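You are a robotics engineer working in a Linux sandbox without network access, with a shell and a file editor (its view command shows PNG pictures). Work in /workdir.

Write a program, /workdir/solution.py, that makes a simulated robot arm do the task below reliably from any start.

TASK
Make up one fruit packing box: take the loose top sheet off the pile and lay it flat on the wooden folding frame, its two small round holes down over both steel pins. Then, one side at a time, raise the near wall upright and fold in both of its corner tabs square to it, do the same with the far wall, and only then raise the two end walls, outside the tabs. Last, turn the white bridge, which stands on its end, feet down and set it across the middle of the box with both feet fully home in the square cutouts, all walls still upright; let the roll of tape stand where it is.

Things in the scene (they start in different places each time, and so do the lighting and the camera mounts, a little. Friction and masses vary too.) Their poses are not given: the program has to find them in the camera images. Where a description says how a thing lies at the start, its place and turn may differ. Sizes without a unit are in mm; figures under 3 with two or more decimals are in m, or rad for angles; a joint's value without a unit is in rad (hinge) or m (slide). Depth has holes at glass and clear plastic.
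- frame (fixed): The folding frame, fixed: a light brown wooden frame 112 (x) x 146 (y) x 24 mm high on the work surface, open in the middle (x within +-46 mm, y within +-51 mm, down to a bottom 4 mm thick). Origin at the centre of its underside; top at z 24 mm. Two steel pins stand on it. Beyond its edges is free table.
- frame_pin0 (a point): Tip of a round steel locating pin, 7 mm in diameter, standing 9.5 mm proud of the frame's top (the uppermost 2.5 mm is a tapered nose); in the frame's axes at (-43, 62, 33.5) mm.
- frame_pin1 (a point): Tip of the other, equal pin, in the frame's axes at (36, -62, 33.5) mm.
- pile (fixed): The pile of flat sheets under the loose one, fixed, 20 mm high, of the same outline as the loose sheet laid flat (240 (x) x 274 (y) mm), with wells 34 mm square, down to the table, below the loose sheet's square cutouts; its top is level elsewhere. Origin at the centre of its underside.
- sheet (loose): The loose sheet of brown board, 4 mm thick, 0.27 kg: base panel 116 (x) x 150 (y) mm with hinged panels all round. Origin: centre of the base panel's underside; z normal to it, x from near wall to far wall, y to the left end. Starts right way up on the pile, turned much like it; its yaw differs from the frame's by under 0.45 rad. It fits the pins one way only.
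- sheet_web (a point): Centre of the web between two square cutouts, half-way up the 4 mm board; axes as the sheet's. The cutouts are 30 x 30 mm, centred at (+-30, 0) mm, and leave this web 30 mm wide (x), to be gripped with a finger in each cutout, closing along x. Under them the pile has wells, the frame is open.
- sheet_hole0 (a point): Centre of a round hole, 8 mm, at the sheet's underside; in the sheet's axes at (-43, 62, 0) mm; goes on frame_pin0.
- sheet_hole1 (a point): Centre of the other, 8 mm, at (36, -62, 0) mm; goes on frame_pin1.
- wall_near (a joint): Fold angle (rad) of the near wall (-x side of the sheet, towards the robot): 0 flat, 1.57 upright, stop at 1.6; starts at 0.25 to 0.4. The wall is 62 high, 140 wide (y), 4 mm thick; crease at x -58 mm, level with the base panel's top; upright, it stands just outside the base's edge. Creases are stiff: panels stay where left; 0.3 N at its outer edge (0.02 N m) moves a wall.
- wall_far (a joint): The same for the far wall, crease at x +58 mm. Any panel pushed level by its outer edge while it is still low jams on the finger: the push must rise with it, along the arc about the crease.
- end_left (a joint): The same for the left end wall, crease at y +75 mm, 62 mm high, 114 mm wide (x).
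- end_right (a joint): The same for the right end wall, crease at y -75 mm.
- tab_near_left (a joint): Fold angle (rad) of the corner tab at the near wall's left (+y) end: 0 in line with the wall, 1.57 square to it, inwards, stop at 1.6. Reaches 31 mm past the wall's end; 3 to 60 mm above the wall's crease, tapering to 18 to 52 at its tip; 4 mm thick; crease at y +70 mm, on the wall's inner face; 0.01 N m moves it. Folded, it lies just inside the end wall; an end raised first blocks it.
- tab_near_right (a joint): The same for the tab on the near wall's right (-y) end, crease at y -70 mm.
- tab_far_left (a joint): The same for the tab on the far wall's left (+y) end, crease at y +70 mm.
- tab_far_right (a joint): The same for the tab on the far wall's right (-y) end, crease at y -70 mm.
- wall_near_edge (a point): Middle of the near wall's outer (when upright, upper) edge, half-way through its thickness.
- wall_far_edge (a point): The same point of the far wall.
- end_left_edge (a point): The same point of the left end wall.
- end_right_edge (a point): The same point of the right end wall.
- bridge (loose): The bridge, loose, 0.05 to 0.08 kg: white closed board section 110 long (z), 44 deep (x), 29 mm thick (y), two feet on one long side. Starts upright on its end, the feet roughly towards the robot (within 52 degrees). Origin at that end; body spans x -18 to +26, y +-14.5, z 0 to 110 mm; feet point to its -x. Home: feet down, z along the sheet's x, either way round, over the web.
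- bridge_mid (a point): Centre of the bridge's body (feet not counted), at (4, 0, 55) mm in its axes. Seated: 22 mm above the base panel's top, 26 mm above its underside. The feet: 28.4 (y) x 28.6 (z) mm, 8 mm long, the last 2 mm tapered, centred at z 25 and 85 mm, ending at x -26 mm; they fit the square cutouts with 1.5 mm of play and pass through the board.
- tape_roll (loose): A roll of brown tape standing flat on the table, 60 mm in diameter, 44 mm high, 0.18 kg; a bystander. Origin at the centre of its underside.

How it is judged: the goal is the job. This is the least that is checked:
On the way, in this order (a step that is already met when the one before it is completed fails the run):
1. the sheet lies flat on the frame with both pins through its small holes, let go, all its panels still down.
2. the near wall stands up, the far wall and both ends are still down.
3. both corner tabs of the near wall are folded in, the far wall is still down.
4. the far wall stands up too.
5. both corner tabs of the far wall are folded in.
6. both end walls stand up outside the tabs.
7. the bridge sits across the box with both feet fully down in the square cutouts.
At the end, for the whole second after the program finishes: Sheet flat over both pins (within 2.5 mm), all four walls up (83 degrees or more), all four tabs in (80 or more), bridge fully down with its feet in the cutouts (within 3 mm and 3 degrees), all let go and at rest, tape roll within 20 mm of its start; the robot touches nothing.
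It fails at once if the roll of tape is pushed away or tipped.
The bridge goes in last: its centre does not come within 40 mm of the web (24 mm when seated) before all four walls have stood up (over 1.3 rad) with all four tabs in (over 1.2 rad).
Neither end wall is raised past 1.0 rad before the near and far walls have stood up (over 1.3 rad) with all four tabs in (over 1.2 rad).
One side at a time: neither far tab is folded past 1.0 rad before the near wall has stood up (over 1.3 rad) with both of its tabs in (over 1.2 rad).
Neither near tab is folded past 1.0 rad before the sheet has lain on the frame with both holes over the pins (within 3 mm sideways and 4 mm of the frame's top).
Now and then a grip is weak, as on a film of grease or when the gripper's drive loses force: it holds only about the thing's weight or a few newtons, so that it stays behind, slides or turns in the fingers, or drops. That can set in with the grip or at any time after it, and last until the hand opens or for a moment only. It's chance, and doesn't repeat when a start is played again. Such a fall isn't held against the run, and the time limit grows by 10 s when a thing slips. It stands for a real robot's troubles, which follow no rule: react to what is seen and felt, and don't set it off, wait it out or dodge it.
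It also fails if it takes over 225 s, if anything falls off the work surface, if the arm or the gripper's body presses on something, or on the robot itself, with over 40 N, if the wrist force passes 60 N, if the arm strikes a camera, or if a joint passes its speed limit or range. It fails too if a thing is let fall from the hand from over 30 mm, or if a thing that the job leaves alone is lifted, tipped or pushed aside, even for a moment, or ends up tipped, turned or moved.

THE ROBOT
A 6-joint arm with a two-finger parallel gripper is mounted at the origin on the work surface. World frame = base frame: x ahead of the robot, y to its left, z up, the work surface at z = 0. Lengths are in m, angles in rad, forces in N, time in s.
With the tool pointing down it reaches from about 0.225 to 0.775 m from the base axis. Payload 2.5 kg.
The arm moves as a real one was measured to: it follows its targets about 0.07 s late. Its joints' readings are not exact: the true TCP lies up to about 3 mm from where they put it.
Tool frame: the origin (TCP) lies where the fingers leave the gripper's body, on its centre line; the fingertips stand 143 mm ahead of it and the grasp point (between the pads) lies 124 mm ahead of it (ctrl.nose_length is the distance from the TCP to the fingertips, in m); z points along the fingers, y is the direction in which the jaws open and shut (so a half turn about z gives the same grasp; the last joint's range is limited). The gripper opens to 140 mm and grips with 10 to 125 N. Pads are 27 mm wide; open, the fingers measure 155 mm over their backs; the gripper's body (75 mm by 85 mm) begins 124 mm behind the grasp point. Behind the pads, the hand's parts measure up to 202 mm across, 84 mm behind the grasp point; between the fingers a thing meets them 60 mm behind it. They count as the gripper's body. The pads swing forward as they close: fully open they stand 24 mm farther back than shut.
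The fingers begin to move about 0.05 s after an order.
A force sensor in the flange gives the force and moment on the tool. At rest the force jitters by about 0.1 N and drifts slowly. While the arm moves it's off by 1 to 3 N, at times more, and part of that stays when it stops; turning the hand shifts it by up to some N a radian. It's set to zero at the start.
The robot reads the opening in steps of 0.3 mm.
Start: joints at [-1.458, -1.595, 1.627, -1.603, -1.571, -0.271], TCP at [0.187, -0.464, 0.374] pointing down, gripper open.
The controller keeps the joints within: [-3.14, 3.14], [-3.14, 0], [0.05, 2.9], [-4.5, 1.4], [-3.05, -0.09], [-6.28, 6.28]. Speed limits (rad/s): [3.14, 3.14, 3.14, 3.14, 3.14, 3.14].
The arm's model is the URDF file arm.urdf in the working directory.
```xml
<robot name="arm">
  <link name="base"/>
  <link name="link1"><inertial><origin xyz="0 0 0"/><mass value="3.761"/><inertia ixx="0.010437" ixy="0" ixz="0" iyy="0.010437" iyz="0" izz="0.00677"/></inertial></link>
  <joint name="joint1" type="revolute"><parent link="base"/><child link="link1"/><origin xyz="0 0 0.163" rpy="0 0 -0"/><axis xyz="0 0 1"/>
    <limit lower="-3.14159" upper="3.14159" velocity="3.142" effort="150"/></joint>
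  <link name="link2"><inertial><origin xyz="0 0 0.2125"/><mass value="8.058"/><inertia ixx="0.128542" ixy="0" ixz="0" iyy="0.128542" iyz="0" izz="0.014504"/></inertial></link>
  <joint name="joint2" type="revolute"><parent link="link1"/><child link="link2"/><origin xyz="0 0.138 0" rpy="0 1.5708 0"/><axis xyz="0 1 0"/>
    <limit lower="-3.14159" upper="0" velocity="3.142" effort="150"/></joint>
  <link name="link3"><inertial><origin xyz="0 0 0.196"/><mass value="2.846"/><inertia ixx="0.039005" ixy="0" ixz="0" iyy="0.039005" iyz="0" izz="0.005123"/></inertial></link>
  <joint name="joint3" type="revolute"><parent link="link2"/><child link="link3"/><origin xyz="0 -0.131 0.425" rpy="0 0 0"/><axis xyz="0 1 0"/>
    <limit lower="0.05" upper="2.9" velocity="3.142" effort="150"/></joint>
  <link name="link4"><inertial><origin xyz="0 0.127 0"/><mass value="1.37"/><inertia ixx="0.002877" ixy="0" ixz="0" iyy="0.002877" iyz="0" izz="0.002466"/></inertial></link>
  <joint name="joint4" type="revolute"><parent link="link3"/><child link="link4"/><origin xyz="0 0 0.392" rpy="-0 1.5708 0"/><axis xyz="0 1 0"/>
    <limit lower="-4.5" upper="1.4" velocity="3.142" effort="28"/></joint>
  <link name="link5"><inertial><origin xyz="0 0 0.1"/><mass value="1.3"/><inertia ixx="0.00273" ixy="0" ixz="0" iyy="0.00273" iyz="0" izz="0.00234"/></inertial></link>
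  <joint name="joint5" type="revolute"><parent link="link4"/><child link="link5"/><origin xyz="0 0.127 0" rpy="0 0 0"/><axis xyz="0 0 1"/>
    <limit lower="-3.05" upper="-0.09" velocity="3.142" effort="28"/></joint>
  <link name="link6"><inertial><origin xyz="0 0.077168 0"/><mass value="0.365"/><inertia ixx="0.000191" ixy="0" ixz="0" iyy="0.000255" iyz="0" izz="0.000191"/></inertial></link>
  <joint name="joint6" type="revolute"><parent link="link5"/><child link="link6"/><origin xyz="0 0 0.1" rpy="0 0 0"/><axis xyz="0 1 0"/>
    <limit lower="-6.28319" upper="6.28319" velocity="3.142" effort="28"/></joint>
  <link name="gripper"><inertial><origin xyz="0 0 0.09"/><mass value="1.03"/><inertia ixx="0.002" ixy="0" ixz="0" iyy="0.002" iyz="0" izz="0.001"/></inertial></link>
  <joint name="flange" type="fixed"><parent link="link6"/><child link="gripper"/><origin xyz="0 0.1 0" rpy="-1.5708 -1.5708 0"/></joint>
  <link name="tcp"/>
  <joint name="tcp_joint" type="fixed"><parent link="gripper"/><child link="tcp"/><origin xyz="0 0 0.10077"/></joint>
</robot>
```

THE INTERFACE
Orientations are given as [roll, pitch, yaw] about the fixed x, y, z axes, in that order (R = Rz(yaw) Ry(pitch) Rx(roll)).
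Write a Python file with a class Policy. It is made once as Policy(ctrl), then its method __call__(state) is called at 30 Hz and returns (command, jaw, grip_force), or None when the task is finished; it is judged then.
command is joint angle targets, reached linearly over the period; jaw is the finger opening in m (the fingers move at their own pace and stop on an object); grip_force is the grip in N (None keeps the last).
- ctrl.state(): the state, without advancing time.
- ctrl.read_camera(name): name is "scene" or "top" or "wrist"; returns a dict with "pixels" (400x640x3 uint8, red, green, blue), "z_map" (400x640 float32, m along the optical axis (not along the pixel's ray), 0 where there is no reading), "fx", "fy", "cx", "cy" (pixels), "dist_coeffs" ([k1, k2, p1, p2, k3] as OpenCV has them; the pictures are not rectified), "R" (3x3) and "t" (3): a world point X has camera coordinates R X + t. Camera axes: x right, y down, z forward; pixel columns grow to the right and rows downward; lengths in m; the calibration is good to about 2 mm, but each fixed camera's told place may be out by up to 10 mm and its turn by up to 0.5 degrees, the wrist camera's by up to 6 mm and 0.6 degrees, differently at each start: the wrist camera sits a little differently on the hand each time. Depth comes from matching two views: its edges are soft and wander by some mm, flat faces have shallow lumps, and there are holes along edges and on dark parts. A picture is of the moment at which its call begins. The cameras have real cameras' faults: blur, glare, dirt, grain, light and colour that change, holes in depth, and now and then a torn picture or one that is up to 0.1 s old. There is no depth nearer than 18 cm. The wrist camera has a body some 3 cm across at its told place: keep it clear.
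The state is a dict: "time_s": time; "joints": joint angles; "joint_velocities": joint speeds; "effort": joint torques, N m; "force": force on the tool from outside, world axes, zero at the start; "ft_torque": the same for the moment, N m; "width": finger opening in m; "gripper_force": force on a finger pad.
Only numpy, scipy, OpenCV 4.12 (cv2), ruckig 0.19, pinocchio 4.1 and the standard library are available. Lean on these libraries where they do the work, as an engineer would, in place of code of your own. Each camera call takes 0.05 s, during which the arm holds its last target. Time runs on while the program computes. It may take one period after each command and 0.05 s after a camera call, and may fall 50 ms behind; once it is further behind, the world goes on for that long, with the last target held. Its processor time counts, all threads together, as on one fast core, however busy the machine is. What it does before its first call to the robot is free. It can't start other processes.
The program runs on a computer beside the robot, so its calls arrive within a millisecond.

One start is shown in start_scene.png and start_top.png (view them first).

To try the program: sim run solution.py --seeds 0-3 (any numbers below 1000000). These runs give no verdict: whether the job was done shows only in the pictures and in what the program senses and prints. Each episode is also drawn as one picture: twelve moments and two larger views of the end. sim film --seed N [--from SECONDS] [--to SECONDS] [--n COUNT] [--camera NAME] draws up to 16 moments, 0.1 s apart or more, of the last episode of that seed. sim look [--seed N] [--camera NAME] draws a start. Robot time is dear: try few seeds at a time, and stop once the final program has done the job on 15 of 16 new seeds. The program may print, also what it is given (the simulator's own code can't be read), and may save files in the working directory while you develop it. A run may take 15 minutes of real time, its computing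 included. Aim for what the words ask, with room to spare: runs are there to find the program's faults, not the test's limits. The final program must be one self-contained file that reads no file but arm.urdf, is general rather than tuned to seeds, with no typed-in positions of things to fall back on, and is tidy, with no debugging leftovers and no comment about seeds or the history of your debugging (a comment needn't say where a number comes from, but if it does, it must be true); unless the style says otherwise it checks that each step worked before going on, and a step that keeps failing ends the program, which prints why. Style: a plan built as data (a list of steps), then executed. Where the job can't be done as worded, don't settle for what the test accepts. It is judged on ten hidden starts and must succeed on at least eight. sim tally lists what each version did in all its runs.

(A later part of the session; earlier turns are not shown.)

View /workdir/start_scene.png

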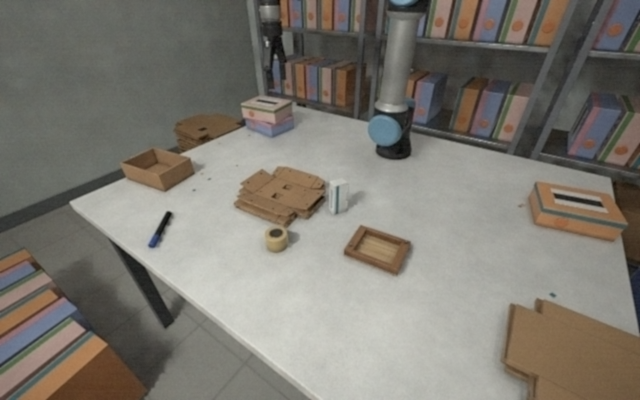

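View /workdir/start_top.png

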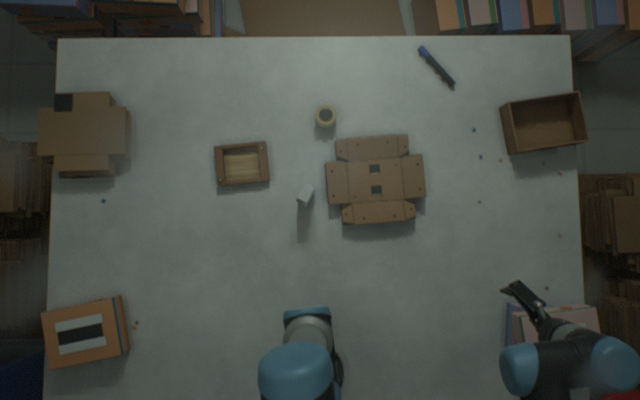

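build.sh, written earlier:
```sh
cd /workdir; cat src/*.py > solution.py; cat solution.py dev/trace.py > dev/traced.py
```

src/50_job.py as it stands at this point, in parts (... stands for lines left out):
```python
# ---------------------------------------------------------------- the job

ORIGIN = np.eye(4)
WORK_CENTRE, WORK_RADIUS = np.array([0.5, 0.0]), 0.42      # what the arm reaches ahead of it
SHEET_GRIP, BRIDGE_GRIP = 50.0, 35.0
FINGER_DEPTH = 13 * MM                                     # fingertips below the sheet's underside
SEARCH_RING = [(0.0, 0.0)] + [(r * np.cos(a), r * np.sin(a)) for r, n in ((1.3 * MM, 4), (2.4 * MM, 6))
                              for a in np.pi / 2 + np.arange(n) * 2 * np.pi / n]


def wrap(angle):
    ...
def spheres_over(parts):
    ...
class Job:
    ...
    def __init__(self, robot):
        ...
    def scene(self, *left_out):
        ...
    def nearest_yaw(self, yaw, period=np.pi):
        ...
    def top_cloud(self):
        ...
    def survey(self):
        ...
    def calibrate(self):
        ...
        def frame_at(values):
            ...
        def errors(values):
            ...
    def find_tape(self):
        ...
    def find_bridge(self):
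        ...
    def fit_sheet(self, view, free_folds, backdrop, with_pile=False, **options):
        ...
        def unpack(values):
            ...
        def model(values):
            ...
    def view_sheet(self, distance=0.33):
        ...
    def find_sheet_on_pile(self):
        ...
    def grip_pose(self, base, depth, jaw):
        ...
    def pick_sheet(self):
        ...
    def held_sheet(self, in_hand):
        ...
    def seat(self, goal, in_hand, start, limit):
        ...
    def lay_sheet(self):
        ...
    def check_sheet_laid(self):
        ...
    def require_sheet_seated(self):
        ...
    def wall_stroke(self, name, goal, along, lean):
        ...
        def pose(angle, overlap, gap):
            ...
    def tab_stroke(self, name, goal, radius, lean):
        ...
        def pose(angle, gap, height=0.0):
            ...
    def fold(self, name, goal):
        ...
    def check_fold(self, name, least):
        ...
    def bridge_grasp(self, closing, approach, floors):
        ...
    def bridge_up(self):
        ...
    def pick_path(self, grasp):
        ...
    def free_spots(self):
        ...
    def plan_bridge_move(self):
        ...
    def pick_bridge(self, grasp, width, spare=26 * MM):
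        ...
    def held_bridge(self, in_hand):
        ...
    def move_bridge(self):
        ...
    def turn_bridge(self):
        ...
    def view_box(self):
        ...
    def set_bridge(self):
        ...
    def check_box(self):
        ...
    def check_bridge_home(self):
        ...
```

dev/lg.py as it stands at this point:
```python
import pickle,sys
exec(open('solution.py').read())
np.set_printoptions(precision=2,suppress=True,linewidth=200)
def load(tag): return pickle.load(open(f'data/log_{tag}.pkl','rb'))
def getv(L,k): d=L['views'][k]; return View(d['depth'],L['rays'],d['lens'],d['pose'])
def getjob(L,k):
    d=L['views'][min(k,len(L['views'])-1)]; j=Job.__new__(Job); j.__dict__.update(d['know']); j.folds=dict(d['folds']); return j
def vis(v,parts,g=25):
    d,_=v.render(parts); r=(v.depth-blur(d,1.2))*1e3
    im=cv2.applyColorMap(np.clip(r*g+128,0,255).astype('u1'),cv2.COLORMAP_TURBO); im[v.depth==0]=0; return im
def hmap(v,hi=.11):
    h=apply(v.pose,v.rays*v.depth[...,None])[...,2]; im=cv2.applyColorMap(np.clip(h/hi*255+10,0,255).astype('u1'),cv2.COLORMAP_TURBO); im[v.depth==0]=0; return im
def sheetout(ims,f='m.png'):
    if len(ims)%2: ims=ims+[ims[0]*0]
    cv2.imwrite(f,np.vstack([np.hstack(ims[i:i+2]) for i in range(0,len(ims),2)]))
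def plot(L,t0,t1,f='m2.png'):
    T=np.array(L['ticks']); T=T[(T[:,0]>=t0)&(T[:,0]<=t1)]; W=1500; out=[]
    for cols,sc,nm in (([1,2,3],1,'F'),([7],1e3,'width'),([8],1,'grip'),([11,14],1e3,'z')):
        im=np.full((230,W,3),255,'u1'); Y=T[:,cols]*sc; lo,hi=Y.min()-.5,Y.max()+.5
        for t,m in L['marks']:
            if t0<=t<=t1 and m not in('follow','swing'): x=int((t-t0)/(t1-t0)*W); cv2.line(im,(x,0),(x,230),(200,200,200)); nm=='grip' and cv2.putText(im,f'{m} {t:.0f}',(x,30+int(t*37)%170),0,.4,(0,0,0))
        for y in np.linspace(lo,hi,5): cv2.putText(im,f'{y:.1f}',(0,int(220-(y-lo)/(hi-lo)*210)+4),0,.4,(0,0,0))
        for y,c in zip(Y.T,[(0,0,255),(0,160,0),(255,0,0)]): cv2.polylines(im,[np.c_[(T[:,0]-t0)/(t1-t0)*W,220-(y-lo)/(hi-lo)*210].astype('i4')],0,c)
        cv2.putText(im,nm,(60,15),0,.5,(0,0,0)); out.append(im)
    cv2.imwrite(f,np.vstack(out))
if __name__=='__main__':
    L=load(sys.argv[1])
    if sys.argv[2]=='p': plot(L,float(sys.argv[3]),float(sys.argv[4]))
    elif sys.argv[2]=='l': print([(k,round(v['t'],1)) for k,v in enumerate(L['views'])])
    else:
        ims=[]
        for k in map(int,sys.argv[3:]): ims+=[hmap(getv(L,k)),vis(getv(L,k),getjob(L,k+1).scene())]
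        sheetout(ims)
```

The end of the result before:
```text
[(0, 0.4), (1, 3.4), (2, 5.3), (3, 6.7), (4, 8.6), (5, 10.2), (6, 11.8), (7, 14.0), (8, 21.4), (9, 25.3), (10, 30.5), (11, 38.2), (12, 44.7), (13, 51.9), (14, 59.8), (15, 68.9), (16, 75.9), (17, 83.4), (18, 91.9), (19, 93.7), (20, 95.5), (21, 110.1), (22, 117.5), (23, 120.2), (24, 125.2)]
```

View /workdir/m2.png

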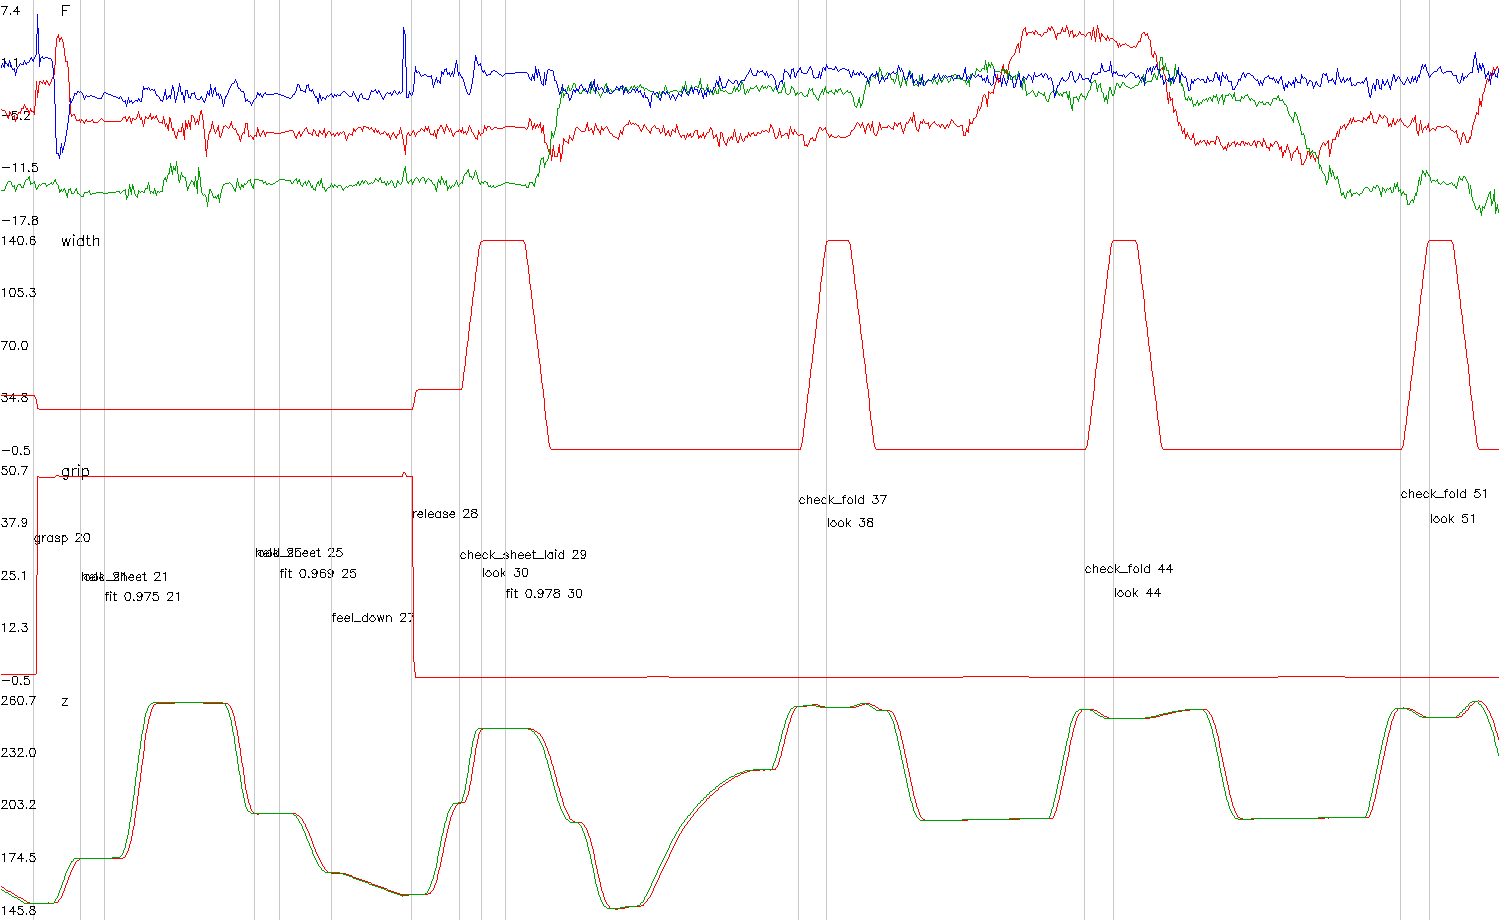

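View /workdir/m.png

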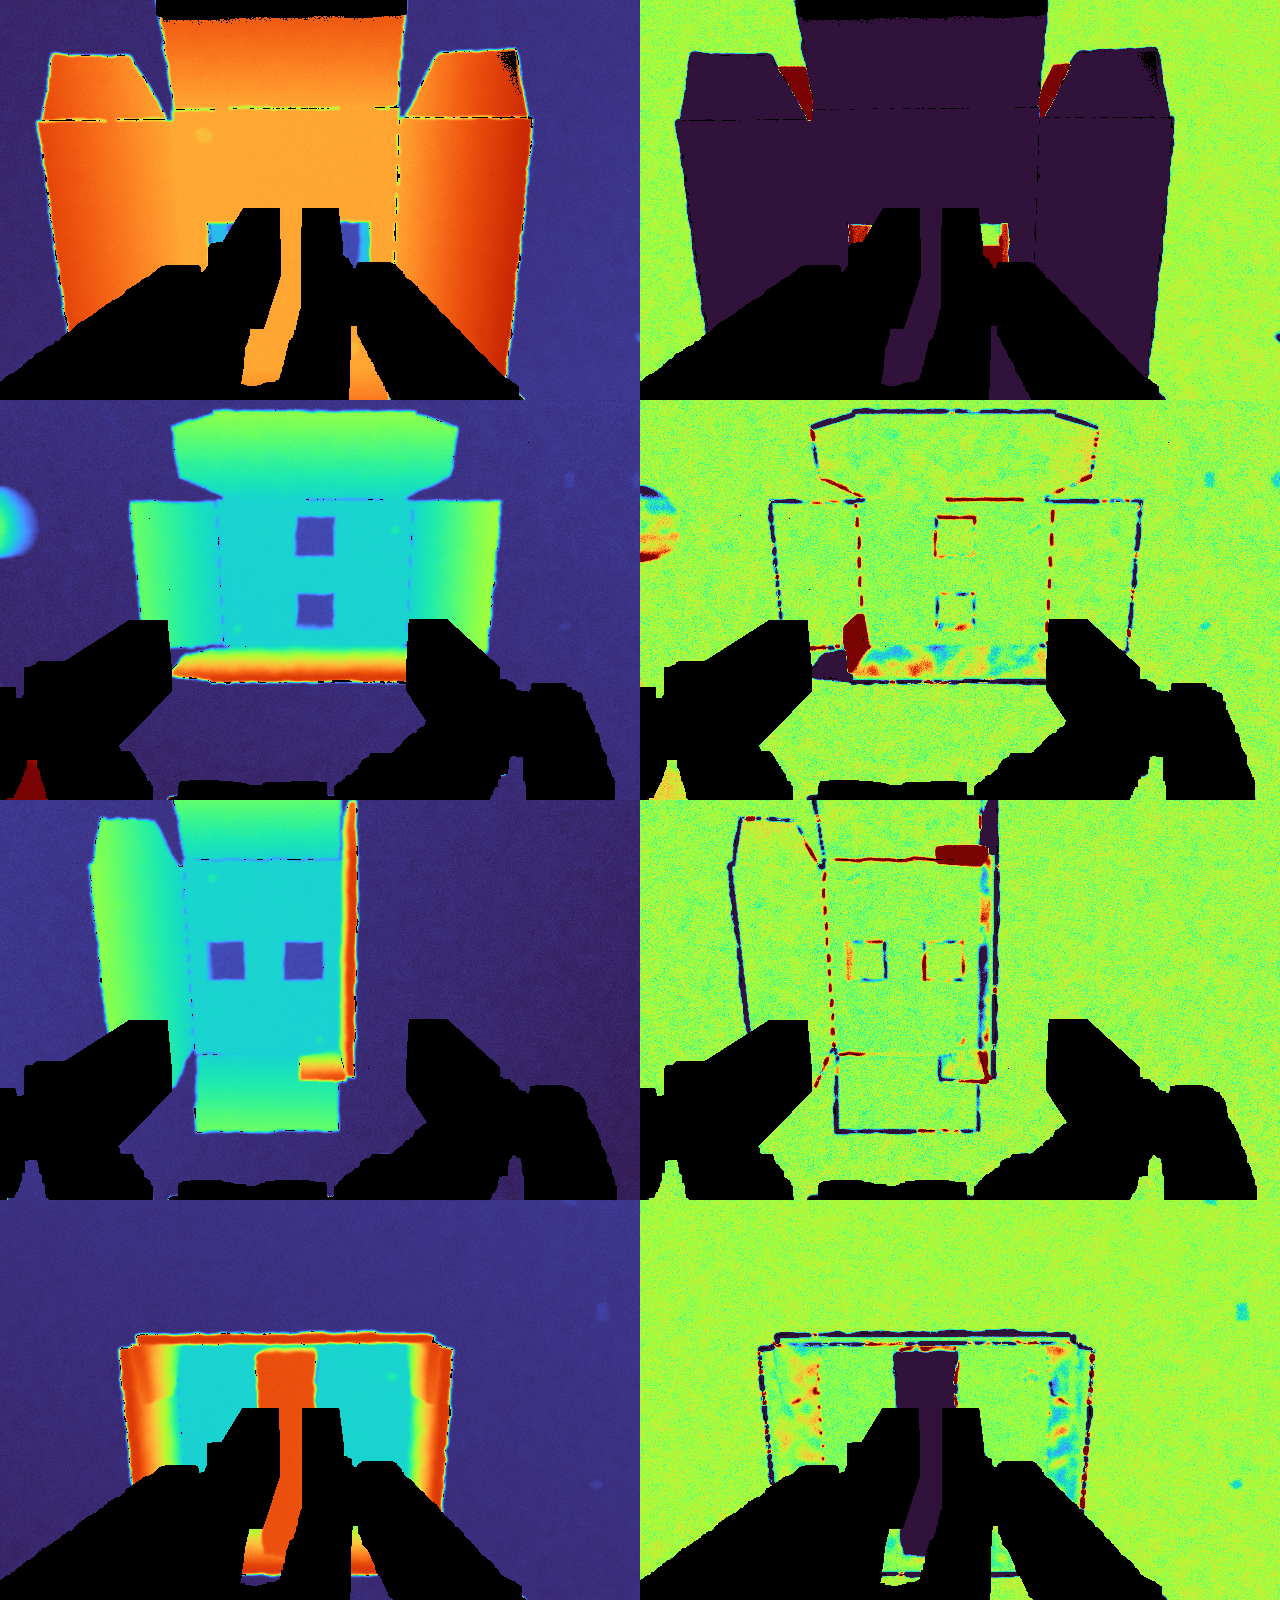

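```bash
cd /workdir; sed -i 's/SHEET_GRIP, BRIDGE_GRIP = 50.0, 35.0/SHEET_GRIP, BRIDGE_GRIP = 35.0, 35.0/' src/50_job.py; sh build.sh; time sim run dev/traced.py --seeds 1-5 | grep -v ': done'
```

```text
seed 1: ran (22.77 s, 2.58 s of it while the program computed)
  peaks (forces smoothed over 0.04 s; joint_speed as a share of its limit): {'wrist_N': 26.47, 'joint_speed': 0.71}
  printed:
         calib [ 2.33 -2.56  2.27  2.93  1.98 -1.41  2.92  3.06  0.23 -5.61  1.67] worst [0.66 2.98 0.83 0.48 0.14 1.24]
         bridge [666.04  -7.13  55.  ] [-1.   -0.03  0.  ]
         on pile [ 505.04 -206.      0.06   -0.19   -0.21    1.68] [-9.28  5.37 20.   -0.   -0.   -1.9 ] [ 0.36  0.3   0.32  0.27  0.    0.01 -0.01 -0.01]
         feel 18.3 True tipz 20.8
         feel 20.7 False tipz 7.0
         grasp 21.1 0.02813 33.70067447310589
      21.5 s  lay the sheet on the pins, try 1: the hand ran into something
      21.5 s  stopped: could not lay the sheet on the pins
         fits 0.994 0.991 0.994 0.993 0.973 0.988 0.988 0.582
         log 556_273
seed 2: ran (138.31 s, 6.09 s of it while the program computed)
  peaks (forces smoothed over 0.04 s; joint_speed as a share of its limit): {'wrist_N': 14.82, 'joint_speed': 0.72}
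  printed:
         calib [-1.73 -4.44  0.15  0.12 -3.83 -7.2  -2.95  4.39 -2.63 -4.77  6.4 ] worst [0.89 3.09 1.53 0.31 0.46 0.32]
         bridge [713.77  39.11  54.98] [-1.    0.01  0.01]
         on pile [502.06 186.04   0.11   0.03  -0.3  -15.94] [ 5.51 -2.85 20.    0.   -0.   -0.05] [ 0.35  0.31  0.34  0.4  -0.    0.01  0.    0.  ]
         feel 18.4 False tipz 14.1
         feel 19.9 False tipz 7.3
         grasp 20.2 0.02784 34.55666270487882
         sheet in hand 21.5 [ -1.34   0.07 130.34] [ 0.04 -1.35 -1.09  0.09 -0.03  0.19]
         sheet in hand 25.3 [ -1.43   0.03 130.4 ] [-0.04 -0.09 -0.06  0.01  0.01 -0.01]
         feel 28.4 True tipz 11.5
         laid [ 0.08 -0.06 23.86 -0.   -0.02 -0.03]
          wall_near 89.0
          tab_near_left 88.5
          tab_near_right 88.4
          wall_far 88.9
          tab_far_left 88.5
          tab_far_right 88.3
          end_right 89.1
          end_left 89.5
         box [-0.1   0.08 23.69 -0.04 -0.06 -0.09] [88.79 89.2  89.22 89.34 88.79 88.65 88.72 88.83]
         bridge [712.86  37.88  54.68] [-1.   -0.02  0.01]
         grasp 98.3 0.02871 36.59192383289337
         feel 104.3 False tipz 41.1
         bridge [597.89 -59.65  55.24] [-1.   -0.   -0.01]
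         grasp 111.4 0.02813 36.216450333595276
         feel 118.8 True tipz 22.2
         bridge [598.97 -59.73  30.35] [-0.    0.01  1.  ]
         grasp 125.4 0.02784 34.65985715389252
         bridge in hand 128.9 [ -0.35   0.3  137.43] [ 0.35  0.3  -3.79  0.37  0.04  0.18]
         bridge in hand 131.7 [ -0.75   0.47 137.4 ] [ 0.4   0.16  0.03  0.3  -0.11  0.01]
         feel 133.7 True tipz 44.8
         box [-0.09 -0.6  24.33 -0.01 -0.01 -0.07] [88.85 89.   89.15 89.41 88.64 88.55 88.49 88.86]
         home [  0.4    0.66  -0.14   0.13  -0.35 179.78]
         fits 0.996 0.993 0.993 0.994 0.973 0.985 0.987 0.587 0.969 0.961 0.976 0.993 0.974 0.972 0.982 0.988 0.986 0.989 0.984
         log 557_-243
seed 3: ran (22.37 s, 2.62 s of it while the program computed)
  peaks (forces smoothed over 0.04 s; joint_speed as a share of its limit): {'wrist_N': 28.69, 'joint_speed': 0.71}
  printed:
         calib [-2.24 -0.21  3.96  2.96  4.89 -2.75 -0.88  0.43  0.59 -5.4   2.88] worst [0.71 2.74 0.99 0.33 0.08 0.74]
         bridge [488.42  24.11  54.95] [-1.    0.    0.01]
         on pile [ 503.71 -215.19   -0.02   -0.2    -0.23   -8.77] [-8.52 -4.37 20.   -0.    0.   -1.08] [ 0.34  0.36  0.39  0.29 -0.02 -0.01  0.   -0.01]
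         feel 18.8 False tipz 13.9
         feel 20.3 False tipz 6.9
         grasp 20.7 0.02813 33.59565646385818
      21.1 s  lay the sheet on the pins, try 1: the hand ran into something
      21.1 s  stopped: could not lay the sheet on the pins
         fits 0.997 0.993 0.992 0.997 0.965 0.988 0.988 0.653
         log 565_250
seed 4: ran (142.39 s, 6.01 s of it while the program computed)
  peaks (forces smoothed over 0.04 s; joint_speed as a share of its limit): {'wrist_N': 17.99, 'joint_speed': 0.72}
  printed:
         calib [-1.14  2.58 -3.09  3.31 -0.28  5.14 -0.88 -0.87 -2.14 -4.76 -5.32] worst [0.72 1.81 1.28 0.48 0.36 0.27]
         bridge [692.83  60.6   55.17] [-1.   -0.02 -0.  ]
         on pile [529.64 187.04  -0.02   0.04  -0.29 -10.16] [ 3.99  7.42 20.   -0.    0.    0.43] [ 0.37  0.4   0.3   0.39 -0.01  0.02  0.01 -0.01]
         feel 17.4 True tipz 20.8
         feel 19.7 False tipz 7.0
         grasp 20.1 0.02784 34.37078751923991
         sheet in hand 21.4 [  1.81   0.04 129.87] [-0.03  1.79 -0.62 -0.05  0.02  0.09]
         sheet in hand 25.1 [  1.7    0.02 129.88] [-0.03 -0.11 -0.   -0.01  0.    0.01]
         feel 28.2 True tipz 11.3
         laid [-0.07 -0.4  23.97  0.01  0.03 -0.08]
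          wall_near 89.0
          tab_near_left 88.7
          tab_near_right 87.8
          wall_far 88.4
          tab_far_left 88.5
          tab_far_right 88.6
          end_right 89.2
          end_left 89.2
         box [-0.2  -0.28 23.74 -0.06  0.01 -0.05] [90.89 88.41 89.21 88.99 88.14 88.54 88.8  87.41]
         bridge [692.47  61.25  54.76] [-1.   -0.01  0.  ]
         grasp 101.8 0.02871 34.268783926963806
         feel 109.3 False tipz 41.0
         bridge [ 332.1 -139.2   55.5] [-1.   -0.02 -0.01]
         grasp 115.9 0.02842 35.67427933216095
         feel 122.8 True tipz 23.3
         bridge [ 331.49 -141.19   30.16] [-0. -0.  1.]
         grasp 129.2 0.02784 34.66858685016632
         bridge in hand 133.3 [  1.15  -0.11 133.62] [ 1.15  0.11  0.03  0.32  0.06 -0.24]
         bridge in hand 135.9 [  1.06   0.07 133.63] [-0.09 -0.18 -0.02 -0.06  0.01  0.08]
         feel 137.9 True tipz 41.5
         box [ 0.31 -0.48 24.39 -0.01  0.02 -0.02] [90.63 88.57 89.28 88.87 88.51 87.88 88.94 87.13]
         home [-0.49 -0.11  0.02  0.07  0.    0.14]
         fits 0.997 0.997 0.995 0.997 0.973 0.987 0.987 0.589 0.971 0.965 0.978 0.994 0.974 0.973 0.981 0.988 0.988 0.986 0.991
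         log 533_-176
seed 5: ran (133.96 s, 5.42 s of it while the program computed)
  peaks (forces smoothed over 0.04 s; joint_speed as a share of its limit): {'wrist_N': 21.52, 'joint_speed': 0.72}
  printed:
         calib [-3.15  4.13  1.13 -0.    1.14 -9.48 -3.26 -4.12  0.64 -5.39  9.36] worst [0.98 4.08 0.96 0.53 0.11 0.78]
         bridge [447.4  -26.55  55.1 ] [-1.   -0.04  0.  ]
         on pile [ 494.4  -216.7     0.12   -0.18   -0.27  -11.36] [ 8.99 -2.23 20.    0.   -0.   -1.47] [ 0.4   0.38  0.37  0.31 -0.01 -0.01 -0.01  0.01]
         feel 18.1 True tipz 21.0
         feel 20.4 False tipz 7.4
         grasp 20.8 0.02784 34.48660540019773
         sheet in hand 22.1 [ -0.     0.05 130.68] [-0.02  0.04 -1.43  0.1  -0.02  0.15]
         sheet in hand 26.3 [  0.02   0.11 130.68] [ 0.06  0.02  0.    0.   -0.01 -0.01]
         feel 29.3 True tipz 11.8
         laid [ 0.12 -0.01 24.05 -0.04  0.03 -0.04]
          wall_near 89.4
          tab_near_left 89.0
          tab_near_right 89.0
          wall_far 89.0
          tab_far_left 89.2
          tab_far_right 87.8
          end_right 89.7
          end_left 89.7
         box [-0.08 -0.25 23.78 -0.01  0.07 -0.02] [89.3  89.68 89.36 89.75 89.17 89.44 88.82 89.95]
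         bridge [446.83 -24.13  54.81] [-1.    0.01 -0.  ]
         grasp 105.5 0.02813 34.56319749355316
         feel 113.5 True tipz 25.1
         bridge [317.97 172.04  30.41] [-0.   -0.01  1.  ]
         grasp 120.0 0.02784 34.69601511955261
         bridge in hand 124.8 [  0.99   0.29 134.37] [ 0.99 -0.29 -0.72 -0.22  0.06  0.23]
         bridge in hand 127.4 [  0.98   0.12 134.39] [-0.01  0.17 -0.02  0.46 -0.06 -0.03]
         feel 129.5 True tipz 41.7
         box [ 0.16 -0.03 24.27 -0.02 -0.01 -0.  ] [89.54 89.33 89.38 89.71 88.93 90.51 88.03 90.18]
         home [-0.1  -0.38 -0.18  0.01 -0.03  0.34]
         fits 0.994 0.988 0.990 0.985 0.964 0.986 0.986 0.539 0.977 0.970 0.982 0.994 0.957 0.982 0.978 0.985 0.993 0.989
         log 499_201
seed 1 drawn, picture: /workdir/pics/film_10_1.png
seed 2 drawn, picture: /workdir/pics/film_10_2.png
seed 3 drawn, picture: /workdir/pics/film_10_3.png
seed 4 drawn, picture: /workdir/pics/film_10_4.png
seed 5 drawn, picture: /workdir/pics/film_10_5.png
5 run

real	2m46.769s
user	0m0.021s
sys	0m0.016s
```

```bash
cd /workdir; cat > dev/t3.py <<'E'
exec(open('dev/lg.py').read().split("if __name__")[0])
for tag in ('556_273','565_250','499_201'):
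    L=load(tag); T=np.array(L['ticks']); t=[t for t,m in L['marks'] if m=='grasp'][0]
    S=T[(T[:,0]>t-.1)&(T[:,0]<t+1.0)]; S[:,1:7]-=S[0,1:7]; print(tag); print(np.c_[S[:,:7],S[:,7]*1e3,S[:,8],S[:,11]*1e3][::2])
for tag in ('556_273','565_250','499_201','533_-176','557_-243','554_-255'):
    L=load(tag); j=getjob(L,5); X=L['views'][5]['mount']; print(tag)
    for k in (1,2,3,4):
        v=getv(L,k); v.pose=v.pose@inv(L['views'][k]['mount'])@X
        p,a=fit_pose(v,j.frame,lambda p:[(p,FRAME),(p,TABLE)],[],margin=50); print('  ',as_six(inv(j.frame)@p)*1e3)
E
python3 dev/t3.py
```

```text
556_273
[[ 20.6    0.     0.     0.     0.     0.     0.    35.96   1.86 149.67]
 [ 20.67   0.78  -0.43  -0.26  -0.02  -0.06  -0.01  35.96   1.68 149.29]
 [ 20.73   0.29  -0.54   0.77   0.02   0.04   0.01  35.96   1.81 149.24]
 [ 20.8  -17.44   1.39  12.63   0.69   6.37  -0.26  28.13  34.47 149.15]
 [ 20.87 -14.12   0.54  10.68   0.29   4.99  -0.22  28.13  33.69 149.19]
 [ 20.93 -14.01   0.76  10.34   0.32   4.94  -0.22  28.13  33.7  149.17]
 [ 21.   -14.2    0.78  10.51   0.31   4.95  -0.21  28.13  33.7  149.18]
 [ 21.07 -14.15   1.2   10.53   0.32   4.94  -0.21  28.13  33.7  149.17]
 [ 21.13 -13.9    0.84   9.86   0.26   4.86  -0.22  28.13  33.73 149.19]
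 [ 21.2  -11.43  -0.99   1.36  -0.37   4.04  -0.17  28.13  34.03 149.27]
 [ 21.27  -6.58  -3.15 -12.72  -1.15   2.32  -0.05  27.84  34.47 149.72]
 [ 21.33  -8.99  -1.02  -6.36  -0.58   3.08  -0.08  27.84  35.26 150.44]
 [ 21.4  -13.39   0.72   6.45   0.04   4.72  -0.14  27.84  36.81 149.69]
 [ 21.47 -17.15   3.19  16.12   0.86   5.82  -0.16  27.84  37.97 149.25]]
565_250
[[ 20.23   0.     0.     0.     0.     0.     0.    35.96   1.13 149.33]
 [ 20.3   -0.18   0.07   0.37   0.05   0.07  -0.01  35.96   1.2  149.18]
 [ 20.37  -3.15   0.66  -0.09   0.23   0.86  -0.    33.64   1.78 149.19]
 [ 20.43 -16.78   4.77  13.34   1.51   6.04  -0.28  28.13  33.63 149.  ]
 [ 20.5  -16.47   4.9   12.4    1.51   5.94  -0.27  28.13  33.59 148.98]
 [ 20.57 -16.37   4.82  12.67   1.5    5.91  -0.27  28.13  33.59 148.99]
 [ 20.63 -16.39   4.82  12.37   1.5    5.91  -0.28  28.13  33.6  149.01]
 [ 20.7  -16.34   4.79  12.73   1.5    5.9   -0.28  28.13  33.59 149.01]
 [ 20.77 -16.11   4.2    9.08   1.26   5.6   -0.26  28.13  33.7  149.02]
 [ 20.83 -11.02   0.27  -7.55   0.03   3.81  -0.1   27.84  34.3  149.21]
 [ 20.9   -8.03   0.95 -10.83   0.37   2.95  -0.05  27.84  34.51 150.09]
 [ 20.97 -14.4    5.73   8.95   1.69   5.43  -0.17  27.84  36.91 149.88]
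 [ 21.03 -16.1    6.35  17.12   1.96   5.97  -0.16  27.84  37.91 149.1 ]]
499_201
[[ 20.33   0.     0.     0.     0.     0.     0.    35.96   1.71 150.09]
 [ 20.4    0.25  -0.01   0.43  -0.    -0.01   0.01  35.96   1.75 149.72]
 [ 20.47  -0.27   0.25   0.44   0.05   0.04   0.01  35.96   1.69 149.69]
 [ 20.53   3.42   0.18  -0.58   0.31  -1.18   0.01  27.84  35.43 149.91]
 [ 20.6    3.49   0.06   1.76   0.08  -0.97  -0.04  27.84  34.49 150.04]
 [ 20.67   3.17   0.01   1.43   0.09  -0.99  -0.04  27.84  34.49 150.04]
 [ 20.73   3.32   0.02   1.77   0.08  -0.99  -0.04  27.84  34.49 150.03]
 [ 20.8    3.49   0.11   1.87   0.08  -0.98  -0.04  27.84  34.49 150.02]
 [ 20.87   3.72  -0.1    1.1    0.02  -1.05  -0.04  27.84  34.49 150.03]
 [ 20.93   6.94  -1.68  -6.92  -0.58  -1.97  -0.04  27.84  35.38 150.13]
 [ 21.    11.45  -4.81 -19.17  -1.65  -3.41  -0.14  27.84  38.05 150.69]
 [ 21.07  12.55  -4.44 -19.08  -1.73  -3.64  -0.15  27.84  38.31 152.66]
 [ 21.13  11.38  -4.54 -17.27  -1.46  -3.26  -0.12  27.84  37.96 156.25]
 [ 21.2    8.93  -2.76 -12.69  -0.88  -2.55  -0.06  27.84  37.02 160.74]
 [ 21.27   1.56   4.04  -4.12   1.07  -0.15   0.07  27.84  34.88 165.41]
 [ 21.33   1.28   4.16  -3.96   1.07  -0.06   0.08  27.84  34.86 169.47]
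 [ 21.4    1.03   4.16  -4.71   1.11  -0.09   0.07  27.84  34.86 172.39]]
556_273
   [-0.13  0.04 -0.16  0.09  0.14  2.2 ]
   [ 0.12  0.59  0.05  0.68  0.09 -2.48]
   [ 0.06 -0.51  0.12 -0.81 -0.2  -0.45]
   [-0.04 -0.13  0.01  0.08  0.04  0.07]
565_250
   [-0.15  0.01 -0.2  -0.04  0.14  0.92]
   [ 0.02  0.57  0.05  0.58 -0.02 -0.67]
   [ 0.13 -0.42  0.11 -0.4  -0.01 -0.38]
   [-0.01 -0.14  0.04 -0.23 -0.14  0.77]
499_201
   [-0.19 -0.04 -0.19  0.2   0.2  -0.75]
   [ 0.01  0.81  0.04  0.78  0.02 -1.2 ]
   [ 0.17 -0.6   0.14 -0.91 -0.23  1.86]
   [ 0.04 -0.18  0.   -0.05 -0.03  0.07]
533_-176
   [-0.04  0.15 -0.07 -0.02 -0.48 -0.42]
   [ 0.08  0.23  0.26  0.85 -0.35  1.73]
   [ 0.08 -0.36 -0.05 -0.4   0.13  0.  ]
   [-0.14 -0.03 -0.14 -0.42  0.61  0.21]
557_-243
   [-0.01  0.19 -0.1  -0.05 -0.55  0.25]
   [ 0.05  0.47  0.31  0.55 -0.37  1.39]
   [ 0.09 -0.62 -0.05 -0.36  0.1   0.37]
   [-0.18 -0.   -0.15 -0.14  0.8  -0.12]
554_-255
   [-0.    0.16 -0.09 -0.07 -0.65  0.38]
   [ 0.07  0.27  0.29  0.66 -0.32 -0.92]
   [ 0.06 -0.43 -0.04 -0.29  0.07 -0.51]
   [-0.15 -0.   -0.16 -0.29  0.91  2.1 ]
```

```bash
cd /workdir; python3 dev/lg.py 557_-243 p 96 136
```

View /workdir/m2.png

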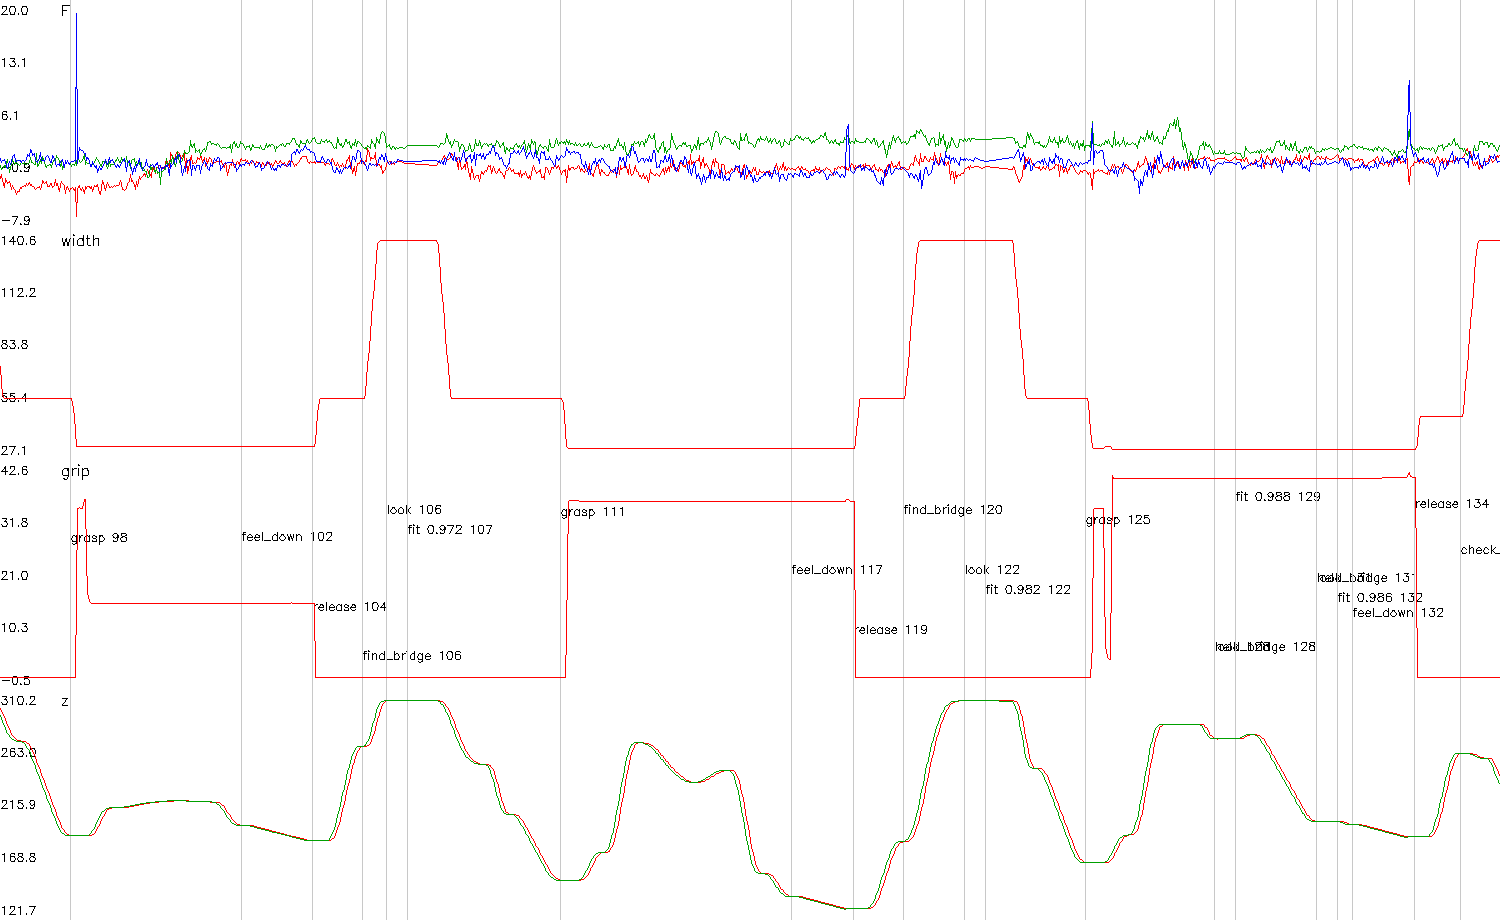

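```bash
cd /workdir; python3 dev/lg.py 533_-176 p 100 124; cat > dev/t4.py <<'E'
exec(open('dev/lg.py').read().split("if __name__")[0])
for tag,t in (('557_-243',98.0),('557_-243',125.2),('533_-176',101.5)):
    L=load(tag); T=np.array(L['ticks'])
    S=T[(T[:,0]>t-.1)&(T[:,0]<t+.8)]; S[:,1:7]-=S[0,1:7]; print(tag); print(np.c_[S[:,:4],S[:,7]*1e3,S[:,8],S[:,11]*1e3])
E
python3 dev/t4.py
```

View /workdir/m2.png

```text
557_-243
[[ 97.91   0.     0.     0.    55.1    0.   188.2 ]
 [ 97.94   0.14   0.32  -0.06  52.78   0.   188.22]
 [ 97.97  -0.31   0.16   0.05  44.95   0.   188.27]
 [ 98.01   0.08   0.57  -0.06  36.83   0.   188.26]
 [ 98.04  -3.69   0.14  19.57  28.71  17.37 188.28]
 [ 98.08  -0.17   1.48  -0.26  28.71  34.76 188.62]
 [ 98.11   0.38   0.68   1.88  28.71  34.78 188.44]
 [ 98.14  -0.14   0.52   1.54  28.71  34.74 188.46]
 [ 98.17  -0.23   0.67   1.47  28.71  34.75 188.44]
 [ 98.21   0.09   0.79   1.46  28.71  34.75 188.44]
 [ 98.24  -0.68   1.65   1.    28.71  36.53 188.45]
 [ 98.28   0.21   0.29   1.07  28.71  36.59 188.42]
 [ 98.31  -0.07   0.51   0.13  28.71  24.35 188.42]
 [ 98.34   0.25   0.42   0.48  28.71  17.45 188.41]
 [ 98.38   0.26   0.42   0.07  28.71  15.83 188.41]
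 [ 98.41   0.03   0.23  -0.65  28.71  15.37 188.51]
 [ 98.44   0.25   0.31  -0.75  28.71  15.24 188.82]
 [ 98.47  -0.39   0.23  -0.1   28.71  15.2  189.43]
 [ 98.51   0.45   0.57  -0.55  28.71  15.18 190.37]
 [ 98.54   0.29   0.76  -0.78  28.71  15.18 191.68]
 [ 98.58   0.31   1.22  -0.64  28.71  15.18 193.37]
 [ 98.61   0.5    1.01  -1.52  28.71  15.17 195.33]
 [ 98.64  -0.73   0.61  -0.65  28.71  15.17 197.56]
 [ 98.67  -0.82   0.35  -1.12  28.71  15.18 199.87]
 [ 98.71  -0.04  -0.02  -1.1   28.71  15.18 202.25]
 [ 98.74   1.08   0.64  -0.83  28.71  15.18 204.57]
 [ 98.78   0.26   0.72  -0.26  28.71  15.18 206.75]]
557_-243
[[125.12   0.     0.     0.    28.71   6.62 163.97]
 [125.16   2.77  -2.99  -5.46  27.84  34.35 164.25]
 [125.19   2.24  -3.12  -3.79  27.84  34.58 164.11]
 [125.22   2.39  -3.08  -3.62  27.84  34.58 164.11]
 [125.26   2.63  -3.19  -4.01  27.84  34.59 164.1 ]
 [125.29   2.71  -3.24  -3.97  27.84  34.58 164.11]
 [125.33   2.49  -3.05  -3.9   27.84  34.58 164.13]
 [125.36   2.62  -3.31  -3.66  27.84  34.58 164.12]
 [125.39   2.58  -2.92  -3.68  27.84  34.66 164.1 ]
 [125.42   2.32  -3.05  -4.04  27.84  34.62 164.09]
 [125.46   2.3   -3.01  -5.54  28.42  18.45 164.14]
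 [125.49   2.15  -2.55  -5.59  28.71   6.28 164.05]
 [125.53   2.09  -2.96  -5.87  28.71   4.32 164.17]
 [125.56   2.68  -2.45  -6.11  29.     3.85 164.54]
 [125.59   2.01  -2.74  -6.29  29.     3.71 165.18]
 [125.62   2.61  -3.09  -6.46  29.     3.62 166.12]
 [125.66   3.35  -3.43  -6.16  27.55  41.52 167.48]
 [125.69   2.99  -2.97  -6.4   27.55  40.83 169.14]
 [125.72   3.34  -1.34  -6.69  27.55  40.83 171.07]
 [125.76   3.04  -3.15  -5.86  27.55  40.83 173.28]
 [125.79   3.06  -2.96  -7.03  27.55  40.83 175.59]
 [125.83   3.1   -2.63  -6.47  27.55  40.83 177.98]
 [125.86   2.75  -3.36  -6.07  27.55  40.83 180.25]
 [125.89   2.92  -3.12  -5.96  27.55  40.84 182.43]
 [125.92   2.14  -2.8   -5.78  27.55  40.84 184.33]
 [125.96   2.59  -2.08  -5.23  27.55  40.84 185.96]
 [125.99   2.88  -2.89  -5.72  27.55  40.84 187.21]]
533_-176
[[101.43   0.     0.     0.    55.1    0.   188.41]
 [101.47  -0.18  -0.06   0.17  55.1    0.   188.33]
 [101.5   -0.27  -0.05   0.65  52.78   0.   188.34]
 [101.53  -0.07   0.05   0.43  44.95   0.   188.34]
 [101.57  -0.84  -0.18   0.28  36.83   0.   188.37]
 [101.6   -3.78   1.76   9.86  28.71  15.65 188.39]
 [101.63  -0.22   0.8    0.24  28.71  34.23 188.5 ]
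 [101.67  -0.51   0.64   0.74  28.71  34.27 188.45]
 [101.7   -0.44   0.62   0.68  28.71  34.27 188.46]
 [101.73  -0.28   0.94   0.88  28.71  34.27 188.47]
 [101.77  -0.09   0.87   0.61  28.71  34.27 188.43]
 [101.8    0.11   0.5    0.68  28.71  34.27 188.48]
 [101.83  -0.55   0.89   0.87  28.71  34.27 188.45]
 [101.87  -0.3    0.5    0.88  28.71  34.27 188.45]
 [101.9    0.05   0.49   0.51  28.71  34.27 188.5 ]
 [101.93  -0.23   0.85  -0.68  28.71  34.27 188.49]
 [101.97  -0.27   0.32  -1.09  28.71  34.27 188.55]
 [102.     0.08   0.83  -1.04  28.71  34.27 188.88]
 [102.03   0.33   1.2   -0.96  28.71  34.27 189.51]
 [102.07  -0.17   0.07  -1.14  28.71  34.27 190.47]
 [102.1   -0.38  -0.54  -2.01  28.71  34.27 191.77]
 [102.13   0.13  -0.49  -1.67  28.71  35.05 193.43]
 [102.17  -0.02   0.94  -1.33  28.71  35.05 195.42]
 [102.2    0.22   0.98  -1.07  29.    12.62 197.66]
 [102.23   0.48   0.9   -0.35  29.     8.99 199.97]
 [102.27   0.32  -0.28  -0.69  29.     8.16 202.35]]
```

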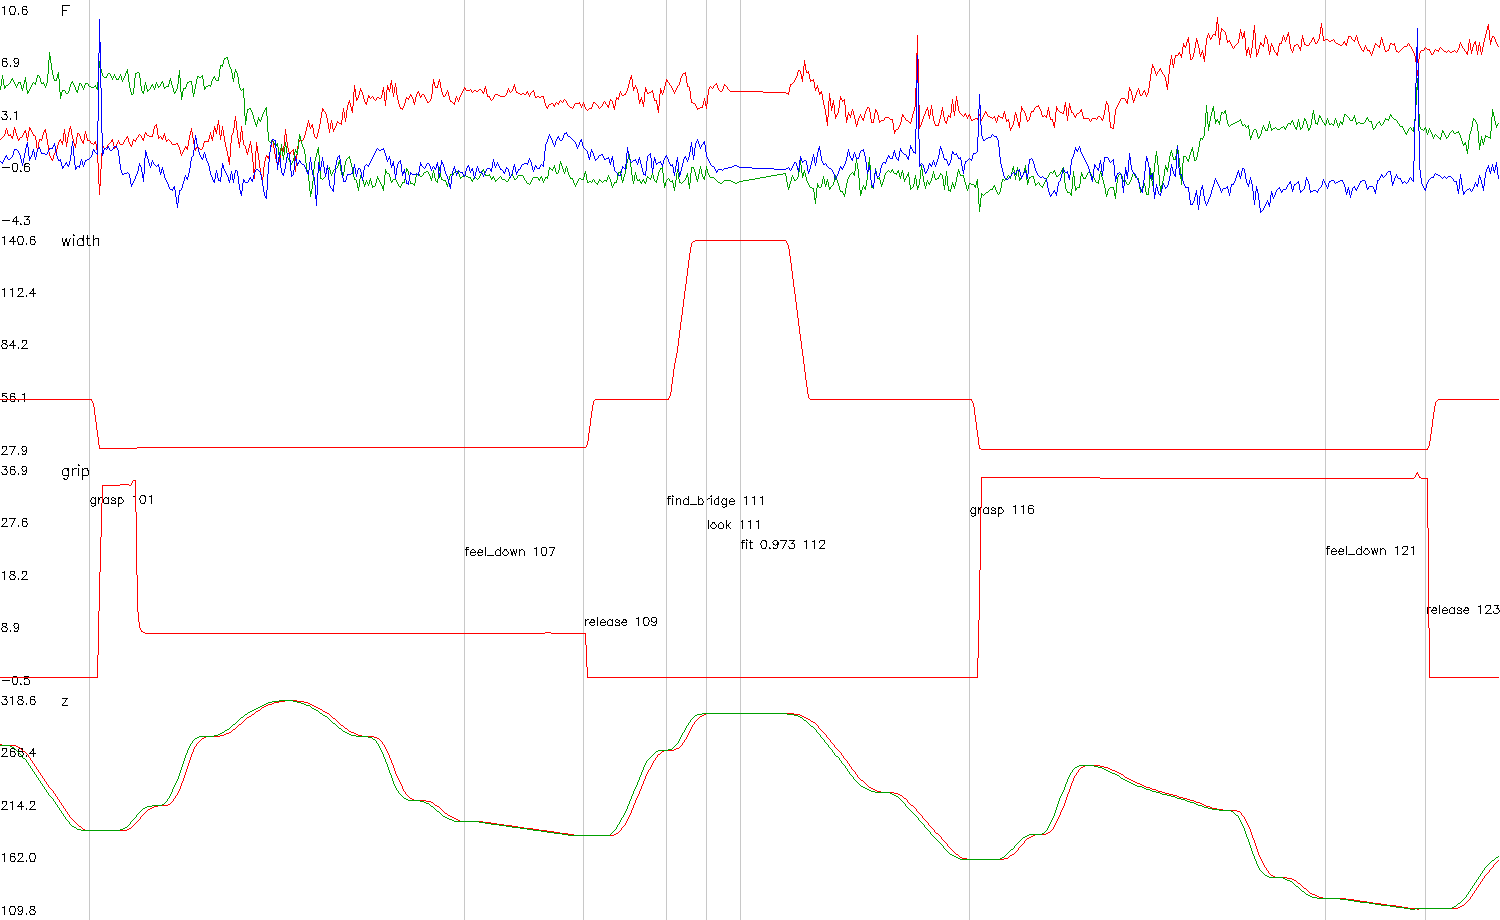

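```bash
cd /workdir; sim film --seed 4 --from 113.6 --to 115.8 --n 8 --camera scene;  sim film --seed 4 --from 113.9 --to 114.7 --n 8 --camera wrist; python3 - <<'E'
exec(open('dev/lg.py').read().split("if __name__")[0])
L=load('533_-176'); T=np.array(L['ticks']); S=T[(T[:,0]>114.1)&(T[:,0]<114.7)]; print(np.c_[S[:,:7],S[:,7]*1e3,S[:,8],S[:,9:12]*1e3])
E
```

```text
picture: /workdir/pics/part_0_4.png
picture: /workdir/pics/part_1_4.png
[[ 114.11    2.71   -1.97   -0.45   -0.1     1.16   -0.03   55.1     0.    195.84 -141.83  226.81]
 [ 114.14    2.73   -1.55   -0.26   -0.08    1.15   -0.01   55.1     0.    195.83 -142.1   226.62]
 [ 114.17    2.93   -1.02   -0.3    -0.06    1.13   -0.01   55.1     0.    195.85 -142.21  226.53]
 [ 114.21    2.97   -0.79    0.27   -0.06    1.12   -0.     55.1     0.    195.87 -142.24  226.51]
 [ 114.24    2.79   -0.97    0.01   -0.06    1.11    0.02   55.1     0.    195.94 -142.22  226.48]
 [ 114.28    2.81   -0.74    0.03   -0.05    1.13    0.01   55.1     0.    196.05 -142.24  226.36]
 [ 114.31    1.83   -1.05    0.58   -0.06    1.14    0.01   55.1     0.    196.29 -142.24  226.07]
 [ 114.34    2.1    -1.11    0.02   -0.07    1.15   -0.01   55.1     0.    196.67 -142.26  225.58]
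 [ 114.38    2.18   -0.85   -0.1    -0.05    1.14   -0.     55.1     0.    197.28 -142.26  224.78]
 [ 114.41    2.48   -1.37    0.77   -0.06    1.11   -0.     55.1     0.    198.07 -142.29  223.81]
 [ 114.44    3.17   -0.81    0.48   -0.05    1.11    0.01   55.1     0.    199.09 -142.27  222.53]
 [ 114.47    2.93   -1.63    0.31   -0.08    1.12   -0.01   55.1     0.    200.32 -142.26  220.96]
 [ 114.51    2.73   -1.31    0.25   -0.07    1.11   -0.     55.1     0.    201.75 -142.24  219.16]
 [ 114.54    2.64   -0.94   -0.07   -0.07    1.15   -0.01   55.1     0.    203.35 -142.2   217.14]
 [ 114.58    2.54   -2.15    0.94   -0.09    1.12   -0.01   55.1     0.    205.1  -142.14  214.93]
 [ 114.61    3.32   -1.95    0.47   -0.08    1.11    0.     55.1     0.    206.91 -142.08  212.66]
 [ 114.64    3.82   -1.19    0.39   -0.07    1.11   -0.     55.1     0.    208.75 -142.02  210.33]
 [ 114.67    8.74   -2.16    7.31    0.25   -0.39   -0.39   55.1     0.    210.69 -142.    208.1 ]]
```

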